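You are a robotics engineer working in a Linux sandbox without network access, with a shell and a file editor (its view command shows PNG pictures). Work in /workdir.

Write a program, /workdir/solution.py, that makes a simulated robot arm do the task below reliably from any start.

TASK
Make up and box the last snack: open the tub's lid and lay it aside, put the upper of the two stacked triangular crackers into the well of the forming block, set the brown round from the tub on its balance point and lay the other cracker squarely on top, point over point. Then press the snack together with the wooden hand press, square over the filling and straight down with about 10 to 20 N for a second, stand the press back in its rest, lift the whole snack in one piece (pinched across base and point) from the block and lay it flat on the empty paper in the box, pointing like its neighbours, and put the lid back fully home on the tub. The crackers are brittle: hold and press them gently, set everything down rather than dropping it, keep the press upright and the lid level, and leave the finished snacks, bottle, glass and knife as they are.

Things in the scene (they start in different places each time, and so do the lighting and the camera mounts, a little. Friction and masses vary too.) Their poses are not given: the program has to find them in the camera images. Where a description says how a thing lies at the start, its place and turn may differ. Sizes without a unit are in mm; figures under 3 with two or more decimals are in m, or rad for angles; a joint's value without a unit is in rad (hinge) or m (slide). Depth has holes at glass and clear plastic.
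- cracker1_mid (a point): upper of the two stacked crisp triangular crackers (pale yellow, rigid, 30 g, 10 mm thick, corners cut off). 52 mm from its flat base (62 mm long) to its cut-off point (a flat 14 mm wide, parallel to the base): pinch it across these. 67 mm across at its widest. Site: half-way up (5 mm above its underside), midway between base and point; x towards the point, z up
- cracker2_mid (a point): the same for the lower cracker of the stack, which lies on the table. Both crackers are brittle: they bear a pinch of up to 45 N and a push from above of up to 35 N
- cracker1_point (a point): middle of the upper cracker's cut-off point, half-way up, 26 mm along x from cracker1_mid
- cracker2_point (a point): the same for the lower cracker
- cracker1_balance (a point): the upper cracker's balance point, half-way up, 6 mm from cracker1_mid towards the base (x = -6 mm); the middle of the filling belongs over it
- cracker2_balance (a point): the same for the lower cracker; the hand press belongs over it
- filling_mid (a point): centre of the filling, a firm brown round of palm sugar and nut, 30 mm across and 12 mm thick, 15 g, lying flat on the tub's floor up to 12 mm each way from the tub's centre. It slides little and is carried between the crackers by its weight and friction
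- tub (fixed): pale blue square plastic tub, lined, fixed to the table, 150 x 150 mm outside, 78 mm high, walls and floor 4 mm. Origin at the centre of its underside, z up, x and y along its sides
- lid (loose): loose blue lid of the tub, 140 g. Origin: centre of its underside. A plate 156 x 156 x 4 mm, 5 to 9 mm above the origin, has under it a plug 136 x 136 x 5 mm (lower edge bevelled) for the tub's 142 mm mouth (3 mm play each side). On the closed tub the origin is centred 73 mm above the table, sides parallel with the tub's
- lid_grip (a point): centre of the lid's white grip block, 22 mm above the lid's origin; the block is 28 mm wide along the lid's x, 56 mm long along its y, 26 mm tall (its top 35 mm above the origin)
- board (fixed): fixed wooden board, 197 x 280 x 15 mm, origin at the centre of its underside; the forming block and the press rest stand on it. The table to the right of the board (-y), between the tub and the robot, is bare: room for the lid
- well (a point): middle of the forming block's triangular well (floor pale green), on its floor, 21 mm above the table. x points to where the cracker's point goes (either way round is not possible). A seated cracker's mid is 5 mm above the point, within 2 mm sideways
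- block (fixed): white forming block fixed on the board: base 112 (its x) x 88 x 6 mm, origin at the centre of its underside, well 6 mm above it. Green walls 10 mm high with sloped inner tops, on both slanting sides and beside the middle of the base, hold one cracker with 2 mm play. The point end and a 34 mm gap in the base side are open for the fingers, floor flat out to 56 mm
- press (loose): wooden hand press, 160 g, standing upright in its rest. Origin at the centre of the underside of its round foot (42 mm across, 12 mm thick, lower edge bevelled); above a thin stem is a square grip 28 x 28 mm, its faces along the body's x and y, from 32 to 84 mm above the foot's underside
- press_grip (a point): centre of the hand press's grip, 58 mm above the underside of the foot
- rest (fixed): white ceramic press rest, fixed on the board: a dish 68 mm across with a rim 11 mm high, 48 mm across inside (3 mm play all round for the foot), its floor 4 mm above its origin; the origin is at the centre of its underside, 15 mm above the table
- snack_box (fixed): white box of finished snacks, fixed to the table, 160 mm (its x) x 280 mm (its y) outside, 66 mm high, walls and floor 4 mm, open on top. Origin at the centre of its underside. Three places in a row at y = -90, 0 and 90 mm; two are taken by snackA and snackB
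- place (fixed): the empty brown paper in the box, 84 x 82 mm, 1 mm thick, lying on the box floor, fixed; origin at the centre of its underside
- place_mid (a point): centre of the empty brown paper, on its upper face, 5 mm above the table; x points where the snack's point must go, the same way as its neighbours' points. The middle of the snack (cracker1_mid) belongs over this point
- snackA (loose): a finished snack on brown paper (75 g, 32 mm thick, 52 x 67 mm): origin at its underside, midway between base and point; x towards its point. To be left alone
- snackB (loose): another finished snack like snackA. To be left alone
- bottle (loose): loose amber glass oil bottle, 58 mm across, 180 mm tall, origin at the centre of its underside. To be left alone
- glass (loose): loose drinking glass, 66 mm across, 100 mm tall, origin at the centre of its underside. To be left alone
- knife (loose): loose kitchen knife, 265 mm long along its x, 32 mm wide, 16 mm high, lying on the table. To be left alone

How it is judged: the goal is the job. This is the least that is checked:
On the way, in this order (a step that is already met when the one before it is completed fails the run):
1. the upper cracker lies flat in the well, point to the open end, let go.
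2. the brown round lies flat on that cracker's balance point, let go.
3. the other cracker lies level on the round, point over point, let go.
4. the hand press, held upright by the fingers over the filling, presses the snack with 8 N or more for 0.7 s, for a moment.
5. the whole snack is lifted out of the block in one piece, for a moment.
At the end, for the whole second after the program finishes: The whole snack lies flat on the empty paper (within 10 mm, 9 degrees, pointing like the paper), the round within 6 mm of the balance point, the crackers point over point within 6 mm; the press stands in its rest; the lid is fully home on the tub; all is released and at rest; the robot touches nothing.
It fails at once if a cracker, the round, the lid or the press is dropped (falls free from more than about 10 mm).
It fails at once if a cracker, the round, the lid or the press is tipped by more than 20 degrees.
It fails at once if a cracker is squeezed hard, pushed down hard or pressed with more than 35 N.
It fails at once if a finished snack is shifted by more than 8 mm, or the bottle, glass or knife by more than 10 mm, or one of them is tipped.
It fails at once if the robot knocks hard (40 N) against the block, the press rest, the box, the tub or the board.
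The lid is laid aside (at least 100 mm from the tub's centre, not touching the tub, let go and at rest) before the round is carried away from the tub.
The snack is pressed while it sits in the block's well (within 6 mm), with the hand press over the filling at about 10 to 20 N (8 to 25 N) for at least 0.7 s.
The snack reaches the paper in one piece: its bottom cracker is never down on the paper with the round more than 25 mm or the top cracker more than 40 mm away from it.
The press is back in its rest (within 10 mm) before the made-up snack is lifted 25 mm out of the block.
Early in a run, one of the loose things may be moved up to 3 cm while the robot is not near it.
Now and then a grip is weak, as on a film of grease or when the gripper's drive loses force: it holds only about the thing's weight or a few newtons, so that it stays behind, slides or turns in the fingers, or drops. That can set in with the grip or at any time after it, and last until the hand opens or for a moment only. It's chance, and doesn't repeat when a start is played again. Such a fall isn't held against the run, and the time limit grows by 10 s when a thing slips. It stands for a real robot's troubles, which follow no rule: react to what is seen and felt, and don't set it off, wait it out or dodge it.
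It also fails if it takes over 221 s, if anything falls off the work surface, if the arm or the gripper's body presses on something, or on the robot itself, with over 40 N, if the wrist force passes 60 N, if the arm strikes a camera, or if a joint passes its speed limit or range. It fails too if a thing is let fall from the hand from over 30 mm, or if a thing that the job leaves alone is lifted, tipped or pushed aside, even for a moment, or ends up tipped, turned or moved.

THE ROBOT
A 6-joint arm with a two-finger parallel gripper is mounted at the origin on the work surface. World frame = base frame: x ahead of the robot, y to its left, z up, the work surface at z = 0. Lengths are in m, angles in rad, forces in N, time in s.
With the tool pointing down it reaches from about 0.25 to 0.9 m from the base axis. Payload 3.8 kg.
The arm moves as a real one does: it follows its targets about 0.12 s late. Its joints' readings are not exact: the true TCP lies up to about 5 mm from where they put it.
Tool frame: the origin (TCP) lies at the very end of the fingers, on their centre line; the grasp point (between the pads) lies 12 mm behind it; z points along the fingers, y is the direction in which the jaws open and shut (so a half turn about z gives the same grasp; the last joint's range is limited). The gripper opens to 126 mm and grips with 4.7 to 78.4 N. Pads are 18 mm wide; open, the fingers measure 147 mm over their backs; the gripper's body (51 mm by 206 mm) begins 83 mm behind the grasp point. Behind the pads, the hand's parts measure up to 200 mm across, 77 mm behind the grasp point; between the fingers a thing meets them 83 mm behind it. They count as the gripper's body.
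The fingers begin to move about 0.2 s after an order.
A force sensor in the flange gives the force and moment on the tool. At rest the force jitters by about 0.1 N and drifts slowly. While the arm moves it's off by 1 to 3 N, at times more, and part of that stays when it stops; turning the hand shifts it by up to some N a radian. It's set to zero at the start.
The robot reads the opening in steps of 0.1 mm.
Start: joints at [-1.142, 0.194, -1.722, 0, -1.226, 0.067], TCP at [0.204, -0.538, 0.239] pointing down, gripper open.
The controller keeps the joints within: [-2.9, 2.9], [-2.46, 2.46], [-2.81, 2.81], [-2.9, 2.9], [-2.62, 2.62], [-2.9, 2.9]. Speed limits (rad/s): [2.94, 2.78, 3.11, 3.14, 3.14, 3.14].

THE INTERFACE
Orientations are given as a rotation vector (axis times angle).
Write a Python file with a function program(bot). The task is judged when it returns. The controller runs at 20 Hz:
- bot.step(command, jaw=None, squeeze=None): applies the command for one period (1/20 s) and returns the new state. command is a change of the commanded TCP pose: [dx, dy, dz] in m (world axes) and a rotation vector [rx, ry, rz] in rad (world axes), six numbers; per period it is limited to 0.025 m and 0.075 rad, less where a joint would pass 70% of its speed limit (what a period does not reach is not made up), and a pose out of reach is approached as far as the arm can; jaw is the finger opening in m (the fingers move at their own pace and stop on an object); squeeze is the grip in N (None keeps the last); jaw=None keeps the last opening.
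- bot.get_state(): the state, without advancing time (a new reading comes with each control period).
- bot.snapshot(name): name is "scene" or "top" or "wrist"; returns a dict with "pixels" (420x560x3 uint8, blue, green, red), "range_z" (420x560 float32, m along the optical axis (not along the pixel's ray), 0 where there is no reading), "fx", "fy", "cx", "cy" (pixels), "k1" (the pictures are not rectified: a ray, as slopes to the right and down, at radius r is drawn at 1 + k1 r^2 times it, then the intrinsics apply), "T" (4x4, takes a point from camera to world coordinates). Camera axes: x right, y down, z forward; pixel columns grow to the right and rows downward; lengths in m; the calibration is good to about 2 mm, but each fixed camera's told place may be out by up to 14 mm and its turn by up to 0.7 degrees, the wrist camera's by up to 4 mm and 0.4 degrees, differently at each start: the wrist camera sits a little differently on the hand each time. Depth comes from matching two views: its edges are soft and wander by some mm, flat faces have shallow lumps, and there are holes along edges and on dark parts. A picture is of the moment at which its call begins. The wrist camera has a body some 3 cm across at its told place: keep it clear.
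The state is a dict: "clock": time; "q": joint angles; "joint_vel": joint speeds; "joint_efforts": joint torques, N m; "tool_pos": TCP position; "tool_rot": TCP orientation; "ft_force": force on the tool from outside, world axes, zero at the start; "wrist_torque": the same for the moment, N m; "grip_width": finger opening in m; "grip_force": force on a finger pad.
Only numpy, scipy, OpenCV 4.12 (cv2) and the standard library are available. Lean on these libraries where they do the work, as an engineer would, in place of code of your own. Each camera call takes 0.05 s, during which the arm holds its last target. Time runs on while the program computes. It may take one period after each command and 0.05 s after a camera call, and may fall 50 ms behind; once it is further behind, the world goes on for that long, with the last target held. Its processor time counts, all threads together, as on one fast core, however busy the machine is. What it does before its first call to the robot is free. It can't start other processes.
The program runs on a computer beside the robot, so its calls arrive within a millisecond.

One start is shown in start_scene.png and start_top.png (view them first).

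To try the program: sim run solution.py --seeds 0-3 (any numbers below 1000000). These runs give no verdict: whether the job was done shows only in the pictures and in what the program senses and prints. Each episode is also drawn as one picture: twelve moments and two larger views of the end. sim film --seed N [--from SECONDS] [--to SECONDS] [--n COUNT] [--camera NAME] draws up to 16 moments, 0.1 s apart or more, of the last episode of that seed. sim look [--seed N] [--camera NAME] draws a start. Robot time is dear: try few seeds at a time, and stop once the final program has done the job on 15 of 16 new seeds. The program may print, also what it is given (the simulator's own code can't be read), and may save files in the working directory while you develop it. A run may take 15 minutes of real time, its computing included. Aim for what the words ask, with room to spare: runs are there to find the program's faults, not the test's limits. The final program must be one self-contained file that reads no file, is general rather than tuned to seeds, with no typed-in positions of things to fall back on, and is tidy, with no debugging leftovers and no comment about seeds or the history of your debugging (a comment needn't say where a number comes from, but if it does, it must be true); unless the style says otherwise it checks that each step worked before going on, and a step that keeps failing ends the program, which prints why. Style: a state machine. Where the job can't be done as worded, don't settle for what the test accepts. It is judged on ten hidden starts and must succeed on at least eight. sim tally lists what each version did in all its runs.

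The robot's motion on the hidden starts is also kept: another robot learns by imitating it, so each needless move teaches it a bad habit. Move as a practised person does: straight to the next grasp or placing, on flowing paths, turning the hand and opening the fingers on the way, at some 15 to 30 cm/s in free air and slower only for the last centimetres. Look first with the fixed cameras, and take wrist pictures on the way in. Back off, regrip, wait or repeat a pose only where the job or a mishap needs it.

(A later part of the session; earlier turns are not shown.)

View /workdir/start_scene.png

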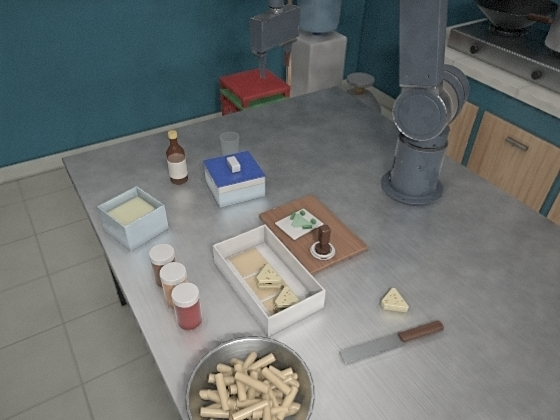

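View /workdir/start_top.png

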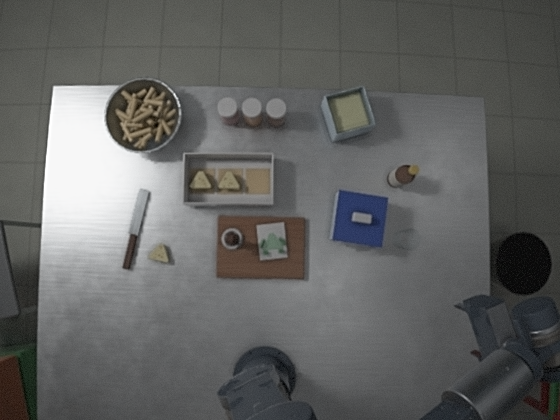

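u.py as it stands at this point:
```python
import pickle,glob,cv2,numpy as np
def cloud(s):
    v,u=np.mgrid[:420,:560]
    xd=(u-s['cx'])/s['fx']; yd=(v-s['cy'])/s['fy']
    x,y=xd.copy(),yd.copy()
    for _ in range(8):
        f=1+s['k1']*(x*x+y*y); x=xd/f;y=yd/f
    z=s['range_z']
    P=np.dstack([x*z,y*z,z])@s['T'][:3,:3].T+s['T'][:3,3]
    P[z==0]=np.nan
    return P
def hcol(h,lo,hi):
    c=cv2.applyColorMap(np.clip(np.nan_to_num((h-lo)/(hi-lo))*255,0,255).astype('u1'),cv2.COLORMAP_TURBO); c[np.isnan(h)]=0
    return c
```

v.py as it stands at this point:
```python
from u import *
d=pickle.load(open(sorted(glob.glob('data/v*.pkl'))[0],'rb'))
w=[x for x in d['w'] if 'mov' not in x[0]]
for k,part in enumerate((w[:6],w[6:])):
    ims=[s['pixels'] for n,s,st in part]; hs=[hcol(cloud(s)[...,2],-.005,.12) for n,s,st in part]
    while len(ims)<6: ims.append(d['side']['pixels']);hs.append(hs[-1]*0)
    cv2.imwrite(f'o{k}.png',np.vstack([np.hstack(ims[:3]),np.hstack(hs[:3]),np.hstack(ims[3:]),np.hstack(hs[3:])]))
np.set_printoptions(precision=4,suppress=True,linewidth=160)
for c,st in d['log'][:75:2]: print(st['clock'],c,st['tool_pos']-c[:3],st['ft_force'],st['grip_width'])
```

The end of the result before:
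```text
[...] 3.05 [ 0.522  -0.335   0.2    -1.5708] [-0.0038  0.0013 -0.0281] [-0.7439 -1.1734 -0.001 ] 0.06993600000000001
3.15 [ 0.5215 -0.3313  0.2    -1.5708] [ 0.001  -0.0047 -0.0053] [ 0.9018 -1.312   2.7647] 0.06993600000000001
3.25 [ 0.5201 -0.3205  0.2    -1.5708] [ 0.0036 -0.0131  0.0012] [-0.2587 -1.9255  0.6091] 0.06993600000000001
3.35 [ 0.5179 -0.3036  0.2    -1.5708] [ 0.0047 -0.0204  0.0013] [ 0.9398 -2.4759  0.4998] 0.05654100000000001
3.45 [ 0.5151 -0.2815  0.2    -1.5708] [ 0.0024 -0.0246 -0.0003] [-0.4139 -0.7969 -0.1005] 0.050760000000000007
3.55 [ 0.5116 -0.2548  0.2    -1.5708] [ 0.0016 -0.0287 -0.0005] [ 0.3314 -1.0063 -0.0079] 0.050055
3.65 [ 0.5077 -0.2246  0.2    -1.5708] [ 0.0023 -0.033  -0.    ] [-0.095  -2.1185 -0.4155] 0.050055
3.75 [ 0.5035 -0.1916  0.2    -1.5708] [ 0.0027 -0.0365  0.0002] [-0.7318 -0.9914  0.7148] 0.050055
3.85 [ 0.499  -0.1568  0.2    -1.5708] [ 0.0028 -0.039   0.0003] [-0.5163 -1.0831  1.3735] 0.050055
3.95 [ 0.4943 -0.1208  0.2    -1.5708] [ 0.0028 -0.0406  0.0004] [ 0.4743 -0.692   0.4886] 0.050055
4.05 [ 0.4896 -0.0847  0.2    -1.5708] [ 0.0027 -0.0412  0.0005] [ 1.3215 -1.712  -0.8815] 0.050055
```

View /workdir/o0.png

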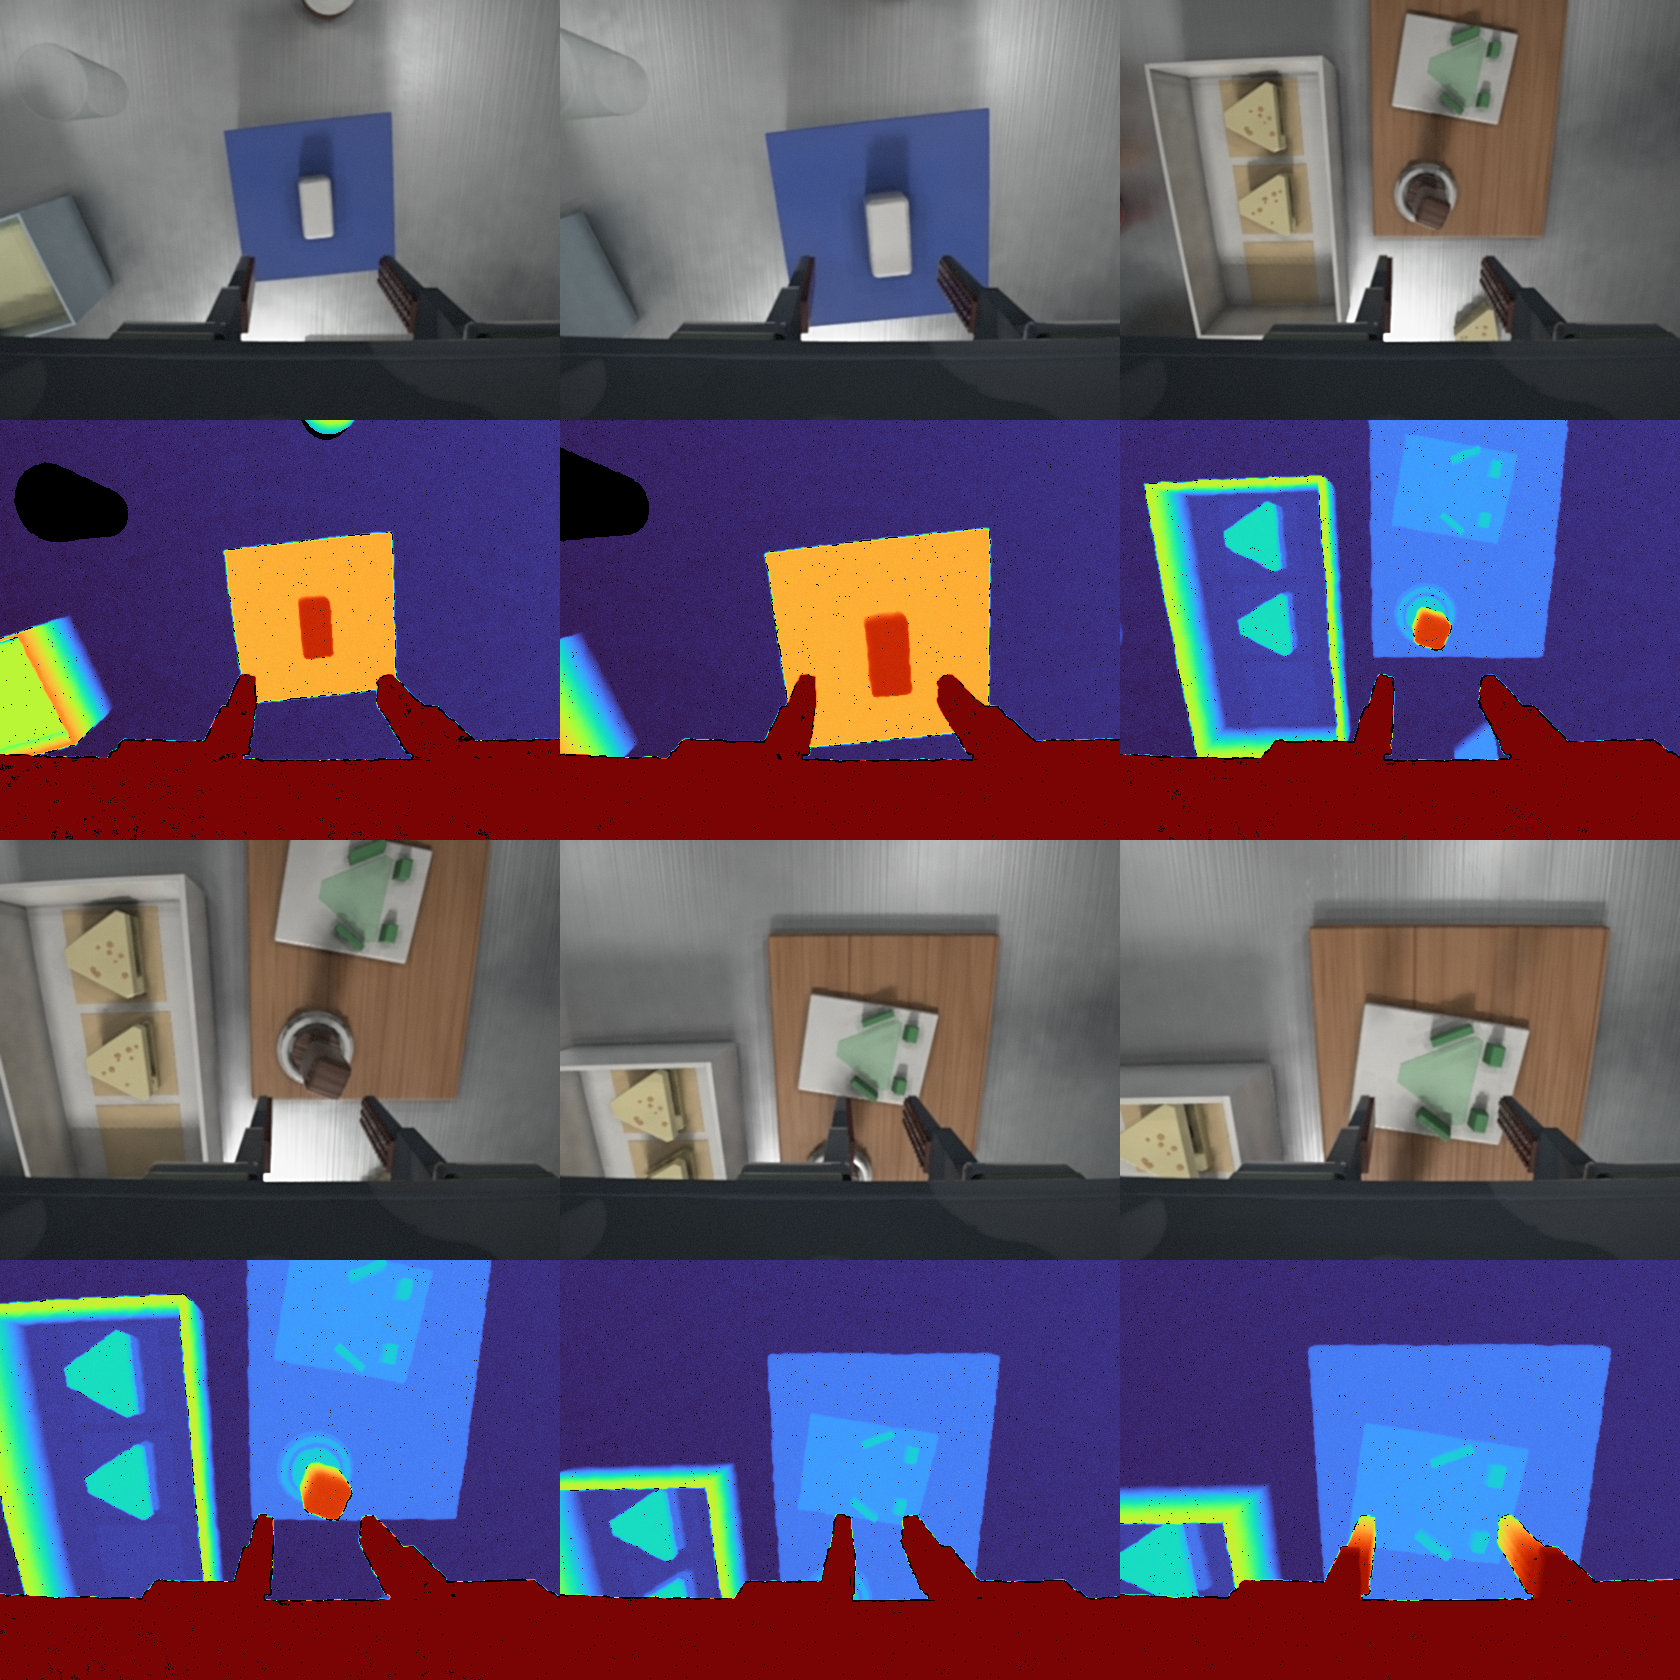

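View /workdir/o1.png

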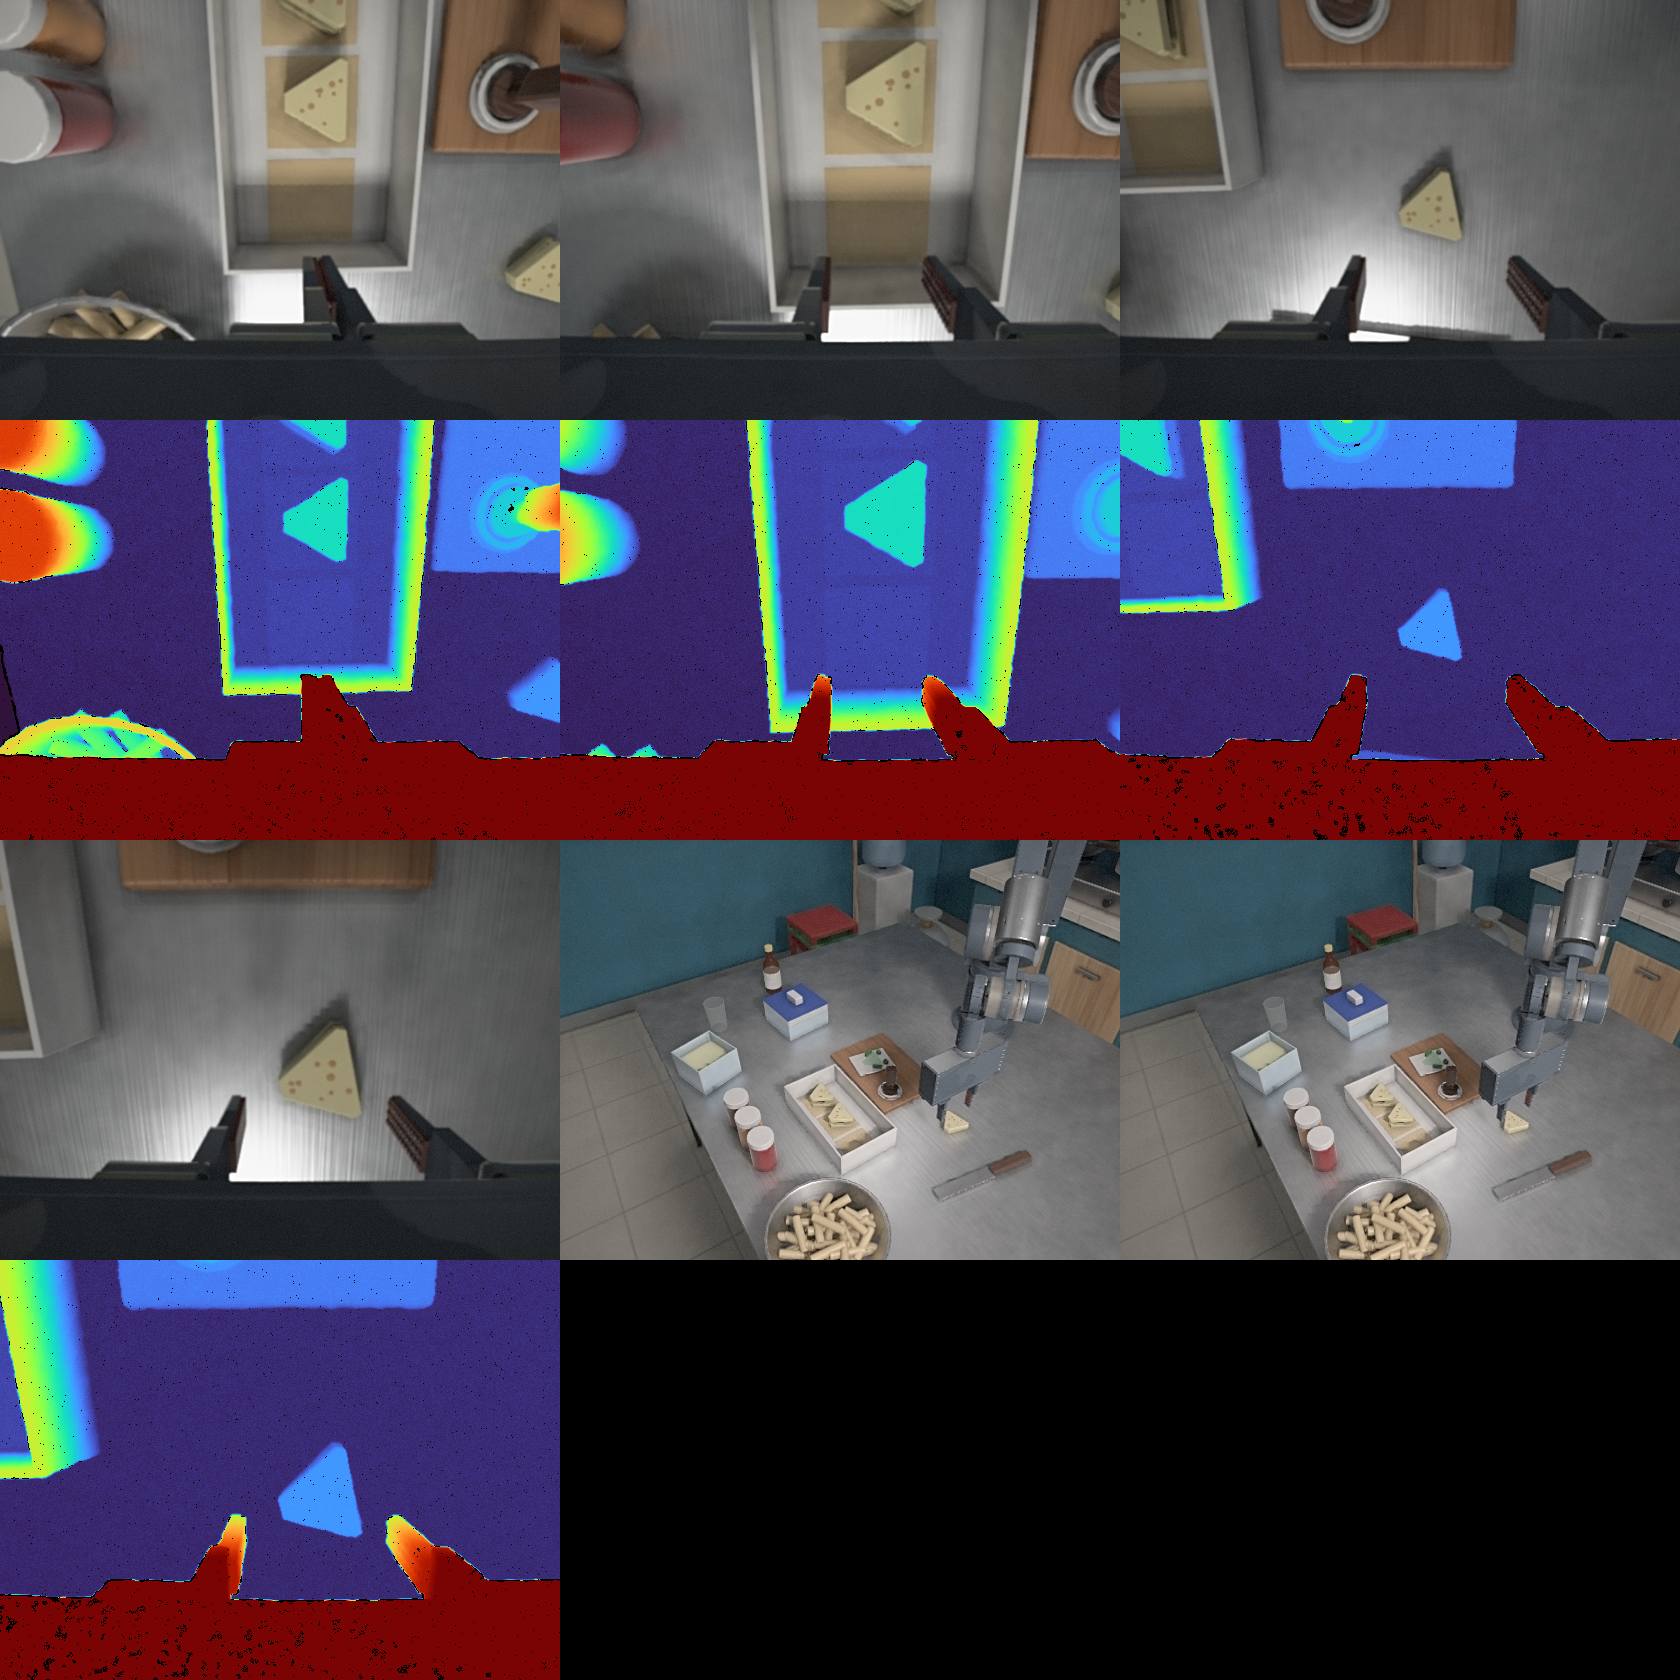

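```bash
cd /workdir; cat >> u.py <<'E'
from scipy.spatial.transform import Rotation as Rot
np.set_printoptions(precision=4,suppress=True,linewidth=160)
def ortho(s,c,z,half,res):
    g=np.arange(-half,half,res)+res/2
    X,Y=np.meshgrid(c[0]+g,c[1]-g)
    p=(np.dstack([X,Y,np.full_like(X,z)])-s['T'][:3,3])@s['T'][:3,:3]
    x,y=p[...,0]/p[...,2],p[...,1]/p[...,2];f=1+s['k1']*(x*x+y*y)
    return cv2.remap(s['pixels'],(x*f*s['fx']+s['cx']).astype('f4'),(y*f*s['fy']+s['cy']).astype('f4'),cv2.INTER_CUBIC)
E
cat > v.py <<'E'
from u import *
d=pickle.load(open(sorted(glob.glob('data/v*.pkl'))[0],'rb'))
W={n:(s,st) for n,s,st in d['w']}
def tool(st):
    T=np.eye(4);T[:3,:3]=Rot.from_rotvec(st['tool_rot']).as_matrix();T[:3,3]=st['tool_pos'];return T
for n in ('lid2','lid2mov','cr2'):
    s,st=W[n];print(np.linalg.inv(tool(st))@s['T'])
for n,(s,st) in W.items():
    P=cloud(s);Q=P[(abs(P[...,2])<.006)]
    if len(Q)<500: continue
    for t in (.004,.002,.002):
        A=np.c_[Q[:,:2]-st['tool_pos'][:2],np.ones(len(Q))];c=np.linalg.lstsq(A,Q[:,2])[0];r=Q[:,2]-A@c;Q=Q[abs(r)<t]
    print(n,c,r.std(),st['tool_pos'])
out=[]
for n in ('lid1','press1','cr1'):
    s,st=W[n];s=dict(s);s['T']=np.linalg.inv(tool(st))@s['T'];P=cloud(s).reshape(-1,3);m=P[:,2]<.02;col=s['pixels'].reshape(-1,3)[m];P=P[m]
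    im=np.full((600,1000,3),255,'u1');i2=np.full((600,400,3),255,'u1')
    for p,c in zip(P,col):
        u,v=int(500+p[1]*5000),int(550+p[2]*5000)
        if 0<=u<1000 and 0<=v<600: im[v,u]=c
        u=int(200+p[0]*5000)
        if 0<=u<400 and 0<=v<600: i2[v,u]=c
    for k in (-1,0,1): cv2.line(im,(int(500+k*st['grip_width']*2500),0),(int(500+k*st['grip_width']*2500),600),(0,0,255))
    cv2.line(i2,(200,0),(200,600),(0,0,255))
    im=np.hstack([im,i2]);cv2.line(im,(0,550),(1400,550),(0,0,255));out.append(im)
cv2.imwrite('o0.png',np.vstack(out))
o=d['o']
ims=[ortho(W['well2'][0],[.437,-.022],.021,.08,.0002),ortho(W['cr2'][0],o['cr'],.02,.08,.0002),ortho(W['press2'][0],o['press'],.103,.08,.0002),ortho(W['press2'][0],o['press'],.026,.08,.0002)]
cv2.imwrite('o1.png',np.vstack([np.hstack(ims[:2]),np.hstack(ims[2:])]))
E
python3 v.py
```

View /workdir/o0.png

View /workdir/o1.png

```text
[[ 0.0004 -0.9657 -0.2597  0.0773]
 [ 1.      0.0003  0.0004 -0.0227]
 [-0.0003 -0.2597  0.9657 -0.1799]
 [ 0.      0.      0.      1.    ]]
[[ 0.0004 -0.9657 -0.2597  0.0773]
 [ 1.      0.0003  0.0004 -0.0227]
 [-0.0003 -0.2597  0.9657 -0.1799]
 [ 0.      0.      0.      1.    ]]
[[ 0.0004 -0.9657 -0.2597  0.0772]
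 [ 1.      0.0003  0.0004 -0.0227]
 [-0.0003 -0.2597  0.9657 -0.1799]
 [ 0.      0.      0.      1.    ]]
lid1 [-0.0053 -0.0023 -0.0011] 0.0007793606597144466 [ 0.5222 -0.336   0.2221]
lid2mov [-0.0053 -0.0023 -0.0011] 0.0007764349974592503 [ 0.5235 -0.3367  0.2181]
lid2 [-0.0052 -0.002  -0.0011] 0.0007246732082397024 [ 0.5223 -0.336   0.1407]
press1 [-0.001  -0.0018 -0.0005] 0.0008310709617722844 [0.4631 0.1113 0.2012]
press2mov [-0.0012 -0.0019 -0.0005] 0.000816924087354449 [0.4682 0.113  0.1979]
press2 [0.007  0.0019 0.0009] 0.0010817252447280499 [0.4658 0.1122 0.1311]
well1 [-0.0025 -0.0002 -0.0005] 0.0007824712026396447 [ 0.4313 -0.0171  0.1303]
well2mov [-0.0025  0.     -0.0005] 0.0007863572857715443 [ 0.4358 -0.0169  0.1281]
well2 [-0.0033 -0.0016 -0.0007] 0.0006941609399460745 [ 0.432  -0.0171  0.0616]
paper1 [-0.0047 -0.0138 -0.0004] 0.001051119541409566 [0.6372 0.2129 0.1487]
paper2mov [-0.0047 -0.0138 -0.0004] 0.0010492430087981825 [0.6379 0.2133 0.1483]
paper2 [-0.009  -0.0157  0.0002] 0.0011230918574214159 [0.6368 0.2128 0.0898]
cr1 [-0.0006 -0.0027 -0.0008] 0.0007219640617723024 [0.3945 0.2858 0.1414]
cr2mov [-0.0005 -0.0029 -0.0008] 0.0007261027270358719 [0.3974 0.2887 0.138 ]
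cr2 [-0.0015 -0.0015 -0.0009] 0.0006707880506241007 [0.3935 0.2859 0.061 ]
```

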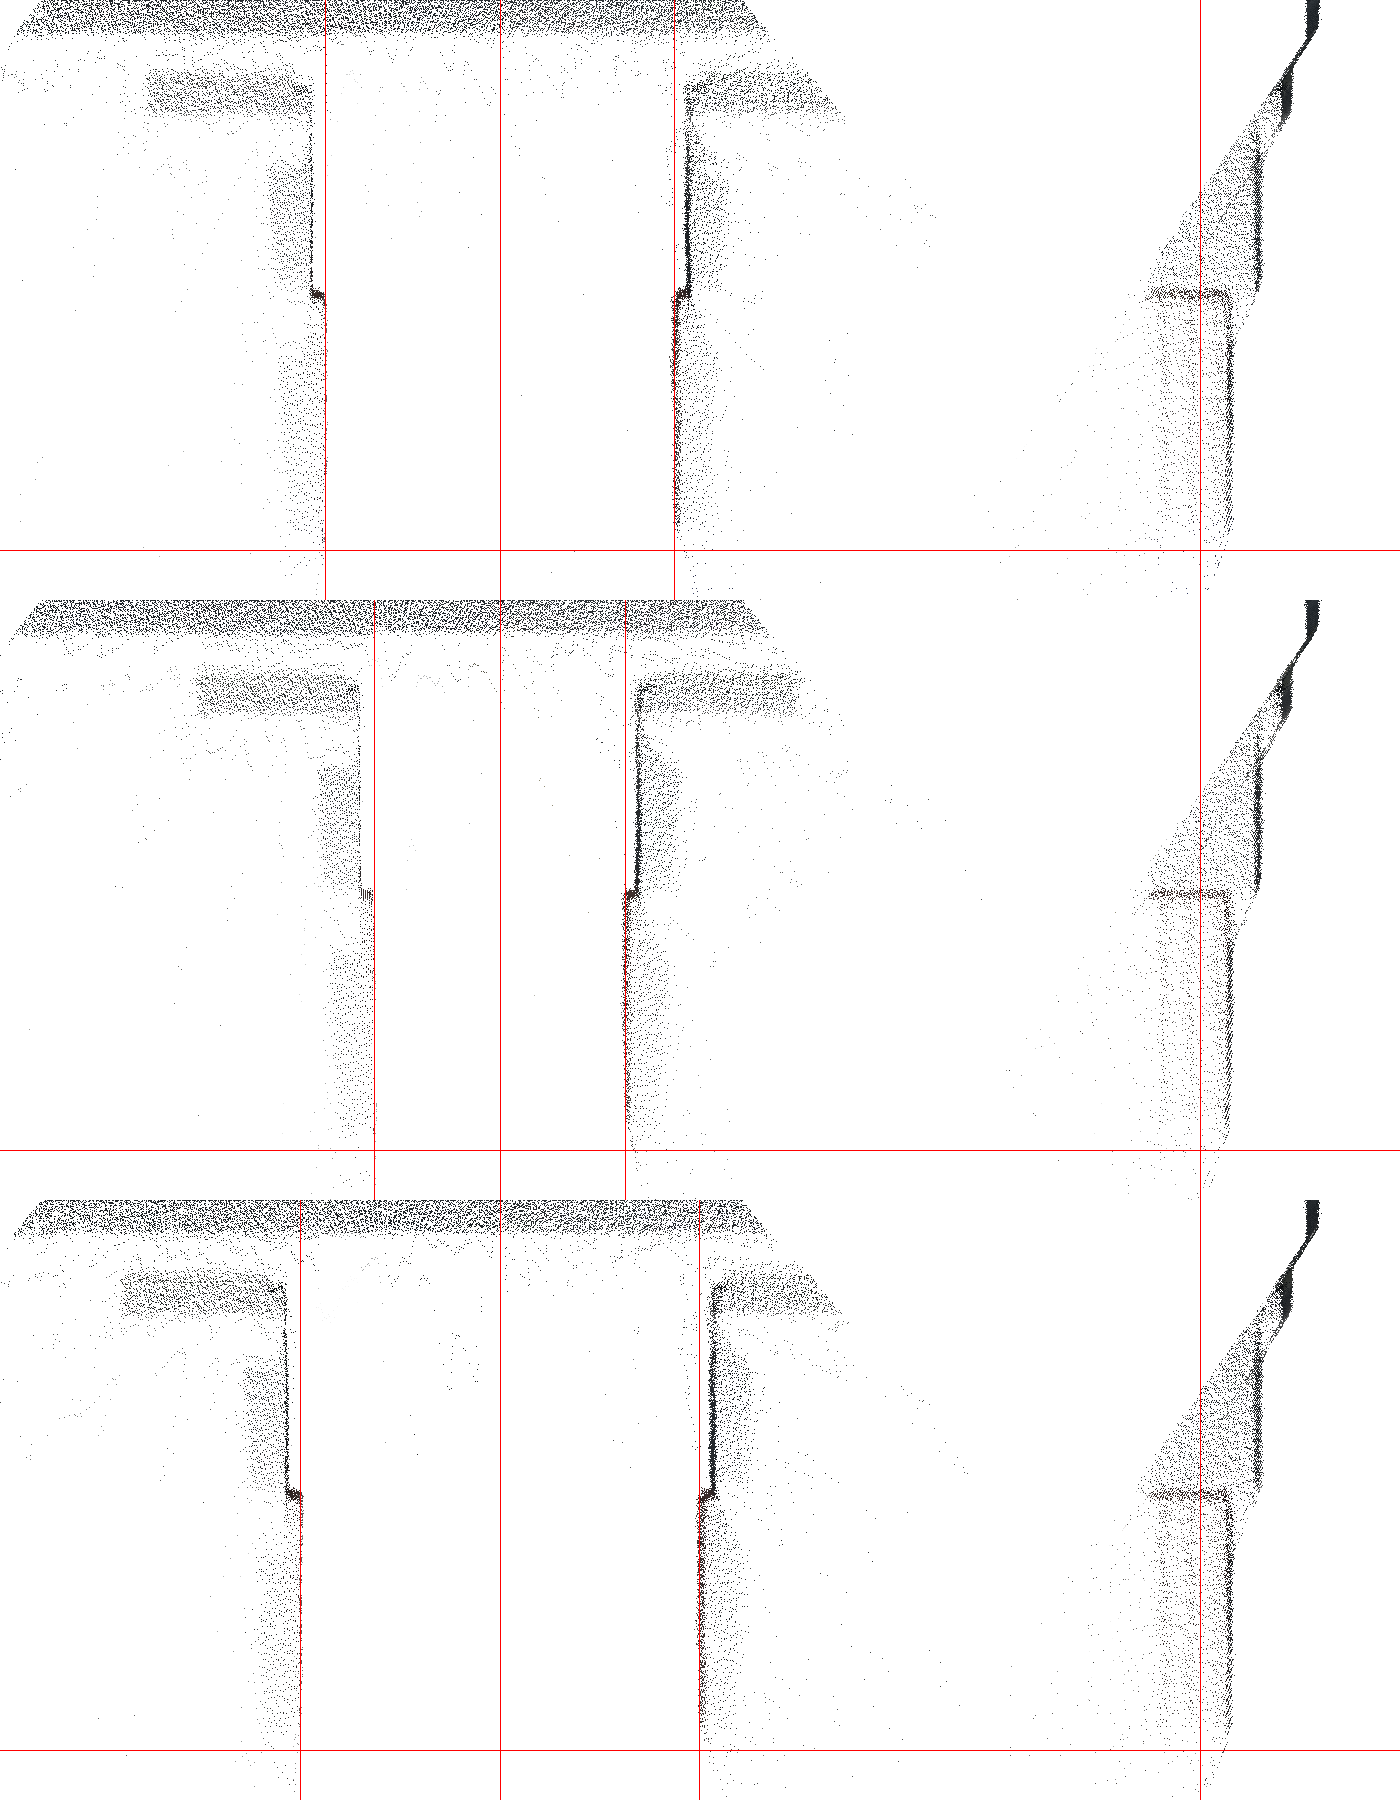

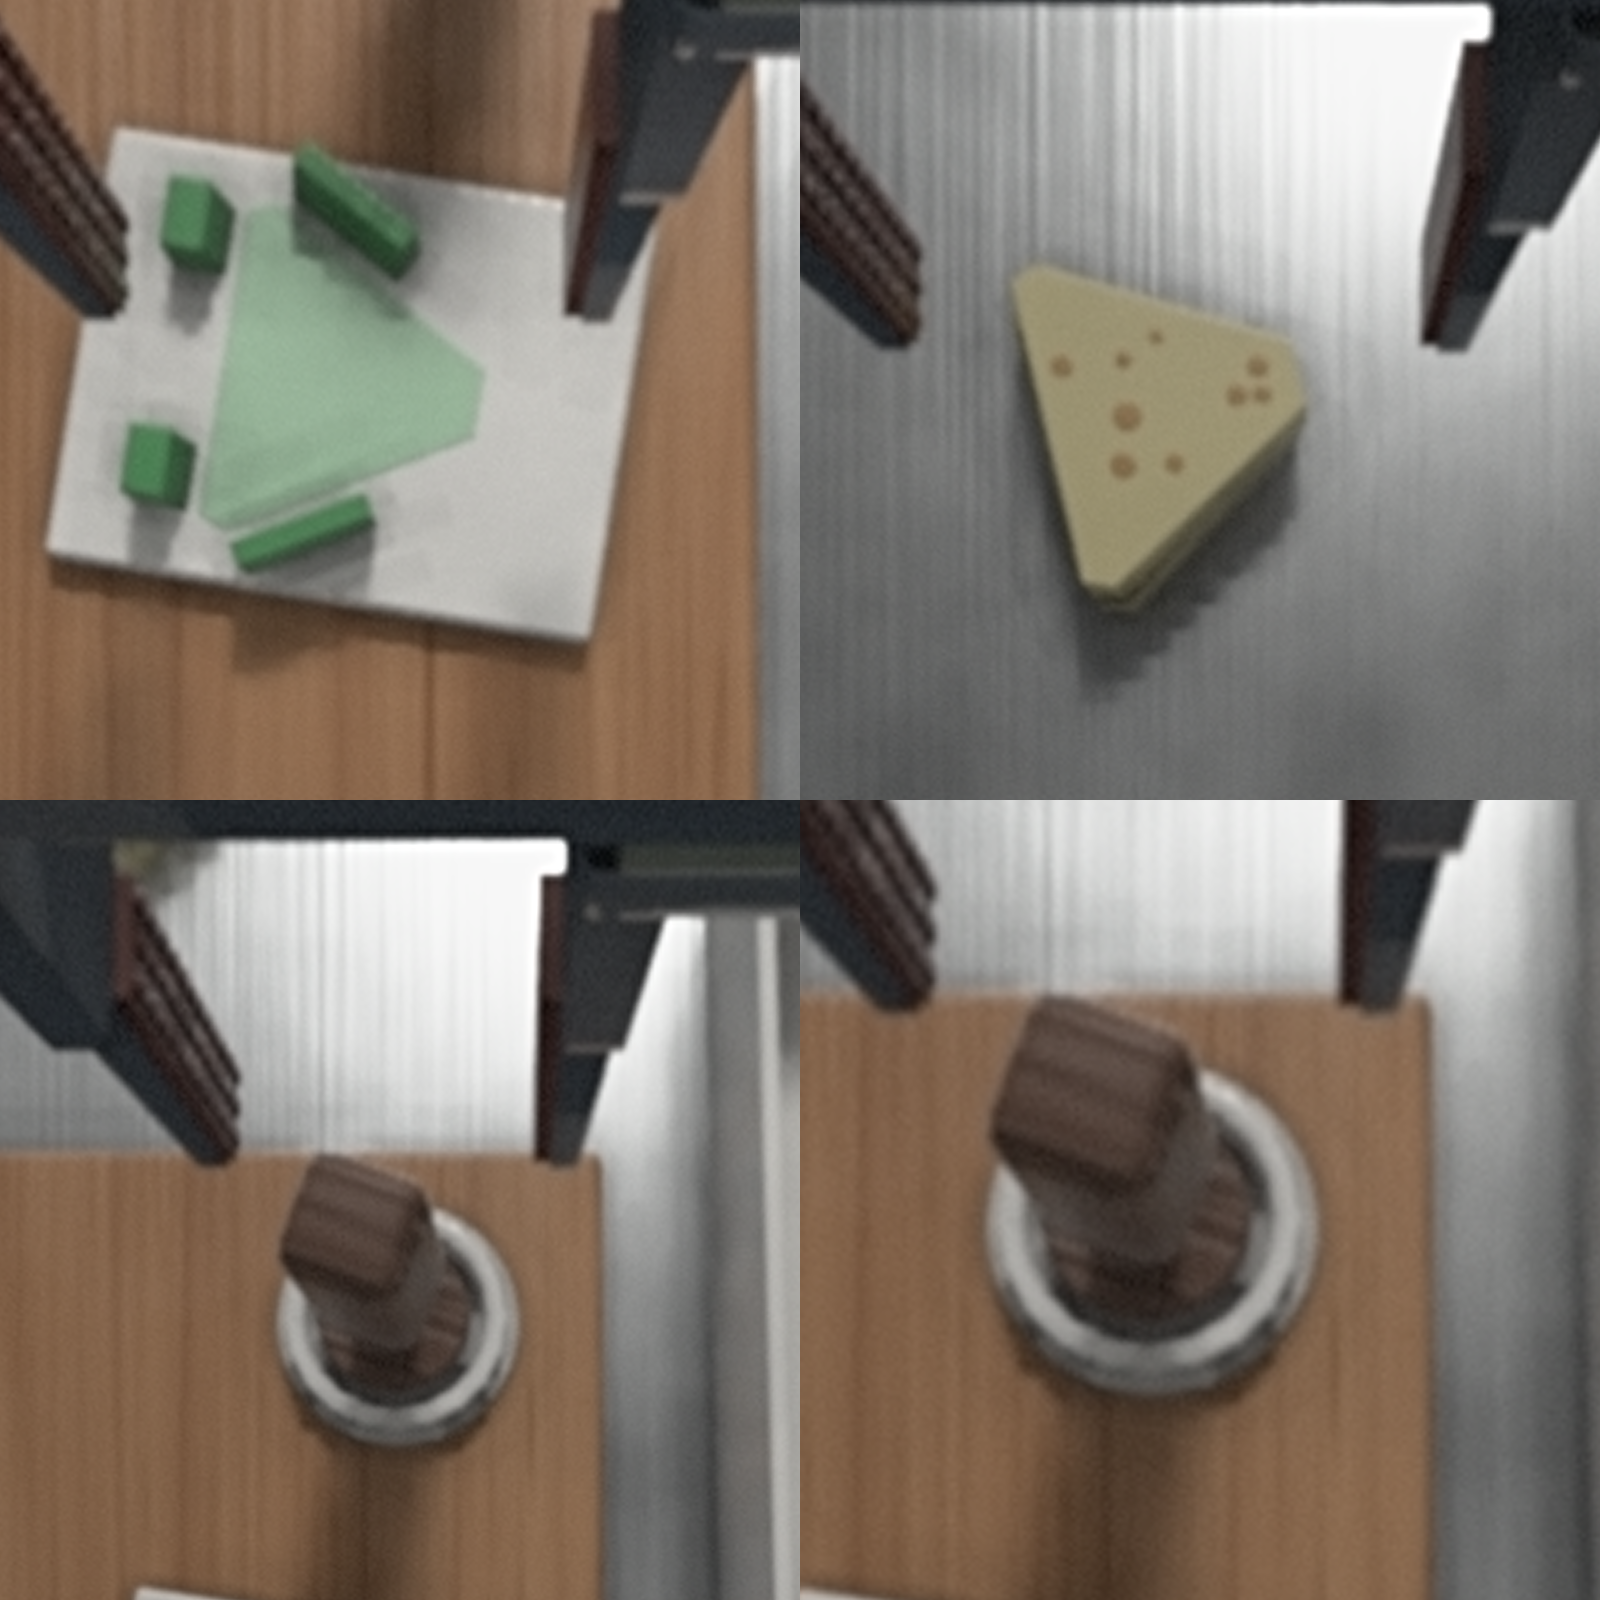

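```bash
cd /workdir; cat > touch.py <<'E'
import numpy as np, pickle, time
def program(bot):
    s=bot.get_state()
    d={n:bot.snapshot(n) for n in ("scene","top","wrist")}
    d['state']=s; d['w']=[]
    N=24
    for i in range(N): s=bot.step([0,0,-.225*(1-np.cos(2*np.pi*(i+.5)/N))/N,0,0,0],jaw=.06)
    for i in range(5): s=bot.step([0]*6)
    d['w'].append(('low',bot.snapshot('wrist'),bot.get_state()))
    f0=s['ft_force'][2]; L=[]
    for i in range(70):
        s=bot.step([0,0,-.0004,0,0,0]); L.append((s['tool_pos'][2],s['ft_force'][2]-f0))
        if L[-1][1]>3: break
    for i in range(8):
        s=bot.step([0]*6); L.append((s['tool_pos'][2],s['ft_force'][2]-f0))
    print(' '.join(f'{z*1e3:.2f}:{f:.1f}' for z,f in L))
    d['L']=L
    pickle.dump(d,open(f'/workdir/data/t{int(time.time()*1000)}.pkl','wb'))
E
sim run touch.py --seeds 3-7
```

```text
seed 3: ran (5.35 s)
  peaks (forces smoothed over 0.04 s; joint_speed as a share of its limit): {'wrist_N': 20.44, 'joint_speed': 0.22}
  printed:
    15.10:-0.1 14.88:0.3 14.34:-0.2 13.63:0.0 12.89:-0.5 12.21:-0.1 11.65:-0.2 11.17:-0.3 10.75:-0.5 10.35:-0.3 9.96:-0.6 9.59:-0.5 9.20:-0.3 8.82:-0.2 8.40:0.2 8.02:-0.5 7.60:-0.6 7.21:-0.1 6.80:-0.5 6.38:-0.5 5.99:-0.8 5.59:-0.6 5.22:-0.6 4.80:-0.0 4.41:0.0 3.99:-0.4 3.60:-0.3 3.21:-0.2 2.77:-0.2 2.39:-0.2 1.99:-0.2 1.60:-0.3 1.18:-0.3 0.80:-0.2 0.40:-0.5 -0.01:-0.2 -0.41:-0.3 -0.82:0.3 -1.21:-0.3 -1.60:3.7 -1.69:18.0 -1.69:19.1 -1.69:19.6 -1.70:19.5 -1.69:19.7 -1.68:19.4 -1.68:19.6 -1.67:19.7
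seed 4: ran (5.35 s)
  peaks (forces smoothed over 0.04 s; joint_speed as a share of its limit): {'wrist_N': 20.44, 'joint_speed': 0.22}
  printed:
    15.11:-0.8 14.87:-0.3 14.32:-0.3 13.63:-0.6 12.89:-0.4 12.22:-0.2 11.64:-0.6 11.18:-0.3 10.75:-0.4 10.36:-0.6 9.98:-0.3 9.59:-0.6 9.20:-0.6 8.81:-0.4 8.41:-0.4 7.99:0.0 7.60:-0.5 7.21:-0.6 6.79:-0.6 6.40:-0.2 5.99:-0.5 5.59:-0.2 5.18:-0.1 4.81:-0.3 4.38:-0.0 3.98:-0.5 3.60:-0.7 3.20:-0.7 2.80:-0.3 2.42:-0.2 1.98:-0.5 1.59:-0.6 1.22:0.2 0.81:0.1 0.40:-0.4 -0.02:-0.2 -0.42:-0.5 -0.81:-0.5 -1.20:-0.5 -1.60:3.1 -1.67:18.0 -1.69:19.4 -1.67:19.4 -1.68:19.4 -1.70:19.4 -1.66:19.4 -1.68:19.3 -1.68:19.5
seed 5: ran (5.35 s)
  peaks (forces smoothed over 0.04 s; joint_speed as a share of its limit): {'wrist_N': 20.44, 'joint_speed': 0.22}
  printed:
    15.10:-0.5 14.88:0.2 14.34:-0.2 13.62:-0.6 12.88:-0.3 12.23:-0.3 11.66:-0.5 11.19:-0.5 10.75:-0.6 10.35:-0.5 9.99:-0.8 9.59:-0.5 9.21:-0.1 8.81:-0.1 8.41:0.2 8.00:-0.1 7.60:0.1 7.20:-0.1 6.79:-0.1 6.40:0.1 6.01:-0.4 5.59:-0.5 5.19:-0.4 4.79:-0.0 4.39:-0.3 3.98:-0.3 3.59:-0.6 3.19:-0.5 2.81:-0.4 2.39:-0.4 1.98:-0.2 1.59:-0.3 1.19:0.2 0.80:-0.3 0.39:-0.5 -0.03:-0.5 -0.40:-1.0 -0.81:-0.9 -1.22:-0.7 -1.61:3.1 -1.68:17.9 -1.68:19.3 -1.67:19.5 -1.69:19.2 -1.67:19.1 -1.67:19.3 -1.68:19.1 -1.67:19.3
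seed 6: ran (5.35 s)
  peaks (forces smoothed over 0.04 s; joint_speed as a share of its limit): {'wrist_N': 20.44, 'joint_speed': 0.22}
  printed:
    15.11:-0.9 14.86:-0.7 14.33:-0.6 13.65:-0.1 12.90:-1.0 12.23:-0.8 11.66:-0.5 11.18:-0.7 10.76:-0.3 10.38:-0.6 9.97:-0.5 9.62:-0.5 9.20:-0.4 8.81:-0.4 8.41:-0.6 8.00:-0.4 7.61:-0.5 7.21:-0.2 6.81:-0.3 6.39:-0.1 5.99:-0.1 5.59:-0.2 5.20:-0.6 4.79:-0.5 4.40:-0.3 3.98:-0.5 3.58:-0.4 3.20:-0.2 2.79:-0.3 2.40:-0.1 1.99:-0.2 1.61:-0.3 1.19:-0.4 0.80:-0.5 0.39:-0.3 -0.02:-0.5 -0.39:-0.2 -0.81:-0.5 -1.20:-0.3 -1.59:3.1 -1.68:17.7 -1.67:18.9 -1.67:19.3 -1.67:19.0 -1.67:19.4 -1.68:19.4 -1.69:19.5 -1.69:19.1
seed 7: ran (5.35 s)
  peaks (forces smoothed over 0.04 s; joint_speed as a share of its limit): {'wrist_N': 20.44, 'joint_speed': 0.22}
  printed:
    15.10:-0.0 14.88:0.7 14.33:0.2 13.61:-0.4 12.89:-0.5 12.21:-0.7 11.66:-0.4 11.16:-0.1 10.75:-0.1 10.38:-0.7 9.98:-0.5 9.59:-0.3 9.22:-0.5 8.81:-0.5 8.41:-0.3 8.00:-0.3 7.60:-0.3 7.21:-0.1 6.79:-0.3 6.40:-0.1 5.99:0.3 5.58:-0.0 5.18:-0.0 4.79:0.3 4.41:-0.2 3.99:0.2 3.58:-0.1 3.20:-0.4 2.79:-0.6 2.38:-0.7 2.01:-0.2 1.60:-0.4 1.19:-0.0 0.80:-0.3 0.38:0.0 -0.01:0.0 -0.42:-0.2 -0.81:-0.1 -1.20:-0.3 -1.61:3.9 -1.67:18.0 -1.68:19.2 -1.67:19.4 -1.67:19.5 -1.66:19.6 -1.69:19.4 -1.67:19.6 -1.69:19.5
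seed 3 drawn, picture: /workdir/pics/film_10_3.png
seed 4 drawn, picture: /workdir/pics/film_10_4.png
seed 5 drawn, picture: /workdir/pics/film_10_5.png
seed 6 drawn, picture: /workdir/pics/film_10_6.png
seed 7 drawn, picture: /workdir/pics/film_10_7.png
5 run
```

```bash
cd /workdir; cat > v.py <<'E'
from u import *
def tool(st):
    T=np.eye(4);T[:3,:3]=Rot.from_rotvec(st['tool_rot']).as_matrix();T[:3,3]=st['tool_pos'];return T
ims=[]
for f in sorted(glob.glob('data/*.pkl')):
    d=pickle.load(open(f,'rb'))
    L=[('start',d['wrist'],d['state'])]+[w for w in d.get('w',[]) if w[0] in('low','cr2')]
    for n,s,st in L:
        Pw=cloud(s); s2=dict(s);s2['T']=np.linalg.inv(tool(st))@s['T'];P=cloud(s2)
        w=st['grip_width']/2;x,y,z=P[...,0],P[...,1],P[...,2]
        band=(z>-.04)&(z<-.012)
        inner=[np.median(y[band&(abs(x)<.004)&(abs(y-k*w)<.007)])-k*w for k in(-1,1)]
        dy=inner[1]
        fr=[np.median(x[band&(abs(k*(y-dy)-w-.004)<.002)&(abs(x-.009)<.008)]) for k in(-1,1)]
        body=np.median(x[(z<-.108)&(z>-.125)&(abs(y)<.04)])
        sl=np.median(x[(z<-.088)&(z>-.094)&(abs(abs(y)-w-.015)<.005)])
        tips=[]
        g=cv2.cvtColor(s['pixels'],cv2.COLOR_BGR2GRAY).astype('f4')
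        for k in (-1,1):
            zz=np.arange(-.010,.012,.0002);yy=dy+k*(w+np.array([.003,.004,.005]))
            Q=np.dstack(np.broadcast_arrays(np.mean(fr),yy[:,None],zz[None]))
            p=(Q-s2['T'][:3,3])@s2['T'][:3,:3];a,b=p[...,0]/p[...,2],p[...,1]/p[...,2];ff=1+s['k1']*(a*a+b*b)
            pr=cv2.remap(g,(a*ff*s['fx']+s['cx']).astype('f4'),(b*ff*s['fy']+s['cy']).astype('f4'),cv2.INTER_LINEAR).mean(0)
            tips.append(zz[np.argmax(pr>(pr[:5].mean()+pr[-5:].mean())/2)])
        m=(abs(Pw[...,2])<.008)&(np.linalg.norm(Pw[...,:2]-st['tool_pos'][:2],axis=2)<.04)
        print(f[5:8],n,'y',np.array(inner)*1e3,'x',np.array(fr+[sl,body])*1e3,'tip',np.array(tips)*1e3,'table %.2f'%(np.median(Pw[m][:,2])*1e3))
        if n=='low': ims.append(cv2.resize(s['pixels'][235:320,220:420],None,fx=4,fy=4,interpolation=cv2.INTER_CUBIC))
cv2.imwrite('o.png',np.vstack(ims[:3]))
E
python3 v.py
```

View /workdir/o.png

```text
s0_ start y [-3.0508 -2.6283] x [ 7.3411  7.5743 18.7354 24.1071] tip [-2.8 -1.6] table -2.40
s1_ start y [1.255  0.7506] x [ 7.3     7.2813 18.3307 23.7743] tip [-4.6 -3.4] table 0.30
t17 start y [-0.1433 -0.4093] x [ 9.7752 10.5552 21.462  26.7723] tip [0.2 2. ] table -3.96
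t17 low y [-0.4432 -0.2536] x [ 9.6304 10.438  21.7104 26.5717] tip [0.4 1.6] table -3.91
t17 start y [ 0.0032 -0.1943] x [ 9.5366  9.7876 20.9533 26.1615] tip [-5. -3.] table 1.10
t17 low y [-0.5568 -0.3403] x [ 9.066   9.5107 20.9517 25.9303] tip [-4. -3.] table 0.94
t17 start y [0.9468 1.1248] x [ 8.8474  9.2098 20.3181 25.6956] tip [-6.  -4.2] table 1.06
t17 low y [0.8263 1.1779] x [ 8.5847  9.0824 20.2638 25.4663] tip [-5.4 -4.2] table 1.61
t17 start y [0.7017 0.6725] x [12.1192 11.8532 23.6793 28.4162] tip [-1.  -0.2] table -3.22
t17 low y [0.4937 0.7923] x [11.5985 11.8124 23.2501 28.1862] tip [-1.4  0.2] table -2.79
t17 start y [-1.2154 -1.1811] x [ 8.8659  9.7218 20.3418 25.9474] tip [-4.2 -2.8] table -0.34
t17 low y [-1.5333 -1.2837] x [ 8.5879  9.2359 20.6331 25.695 ] tip [-3.4 -2.6] table -0.06
v17 start y [0.5516 0.0802] x [ 6.7485  6.0695 17.9408 22.855 ] tip [-1.6 -2.2] table -0.86
v17 cr2 y [0.1604 0.2076] x [ 5.9052  6.0971 17.3152 22.4947] tip [-1.4 -1.8] table -0.77
```

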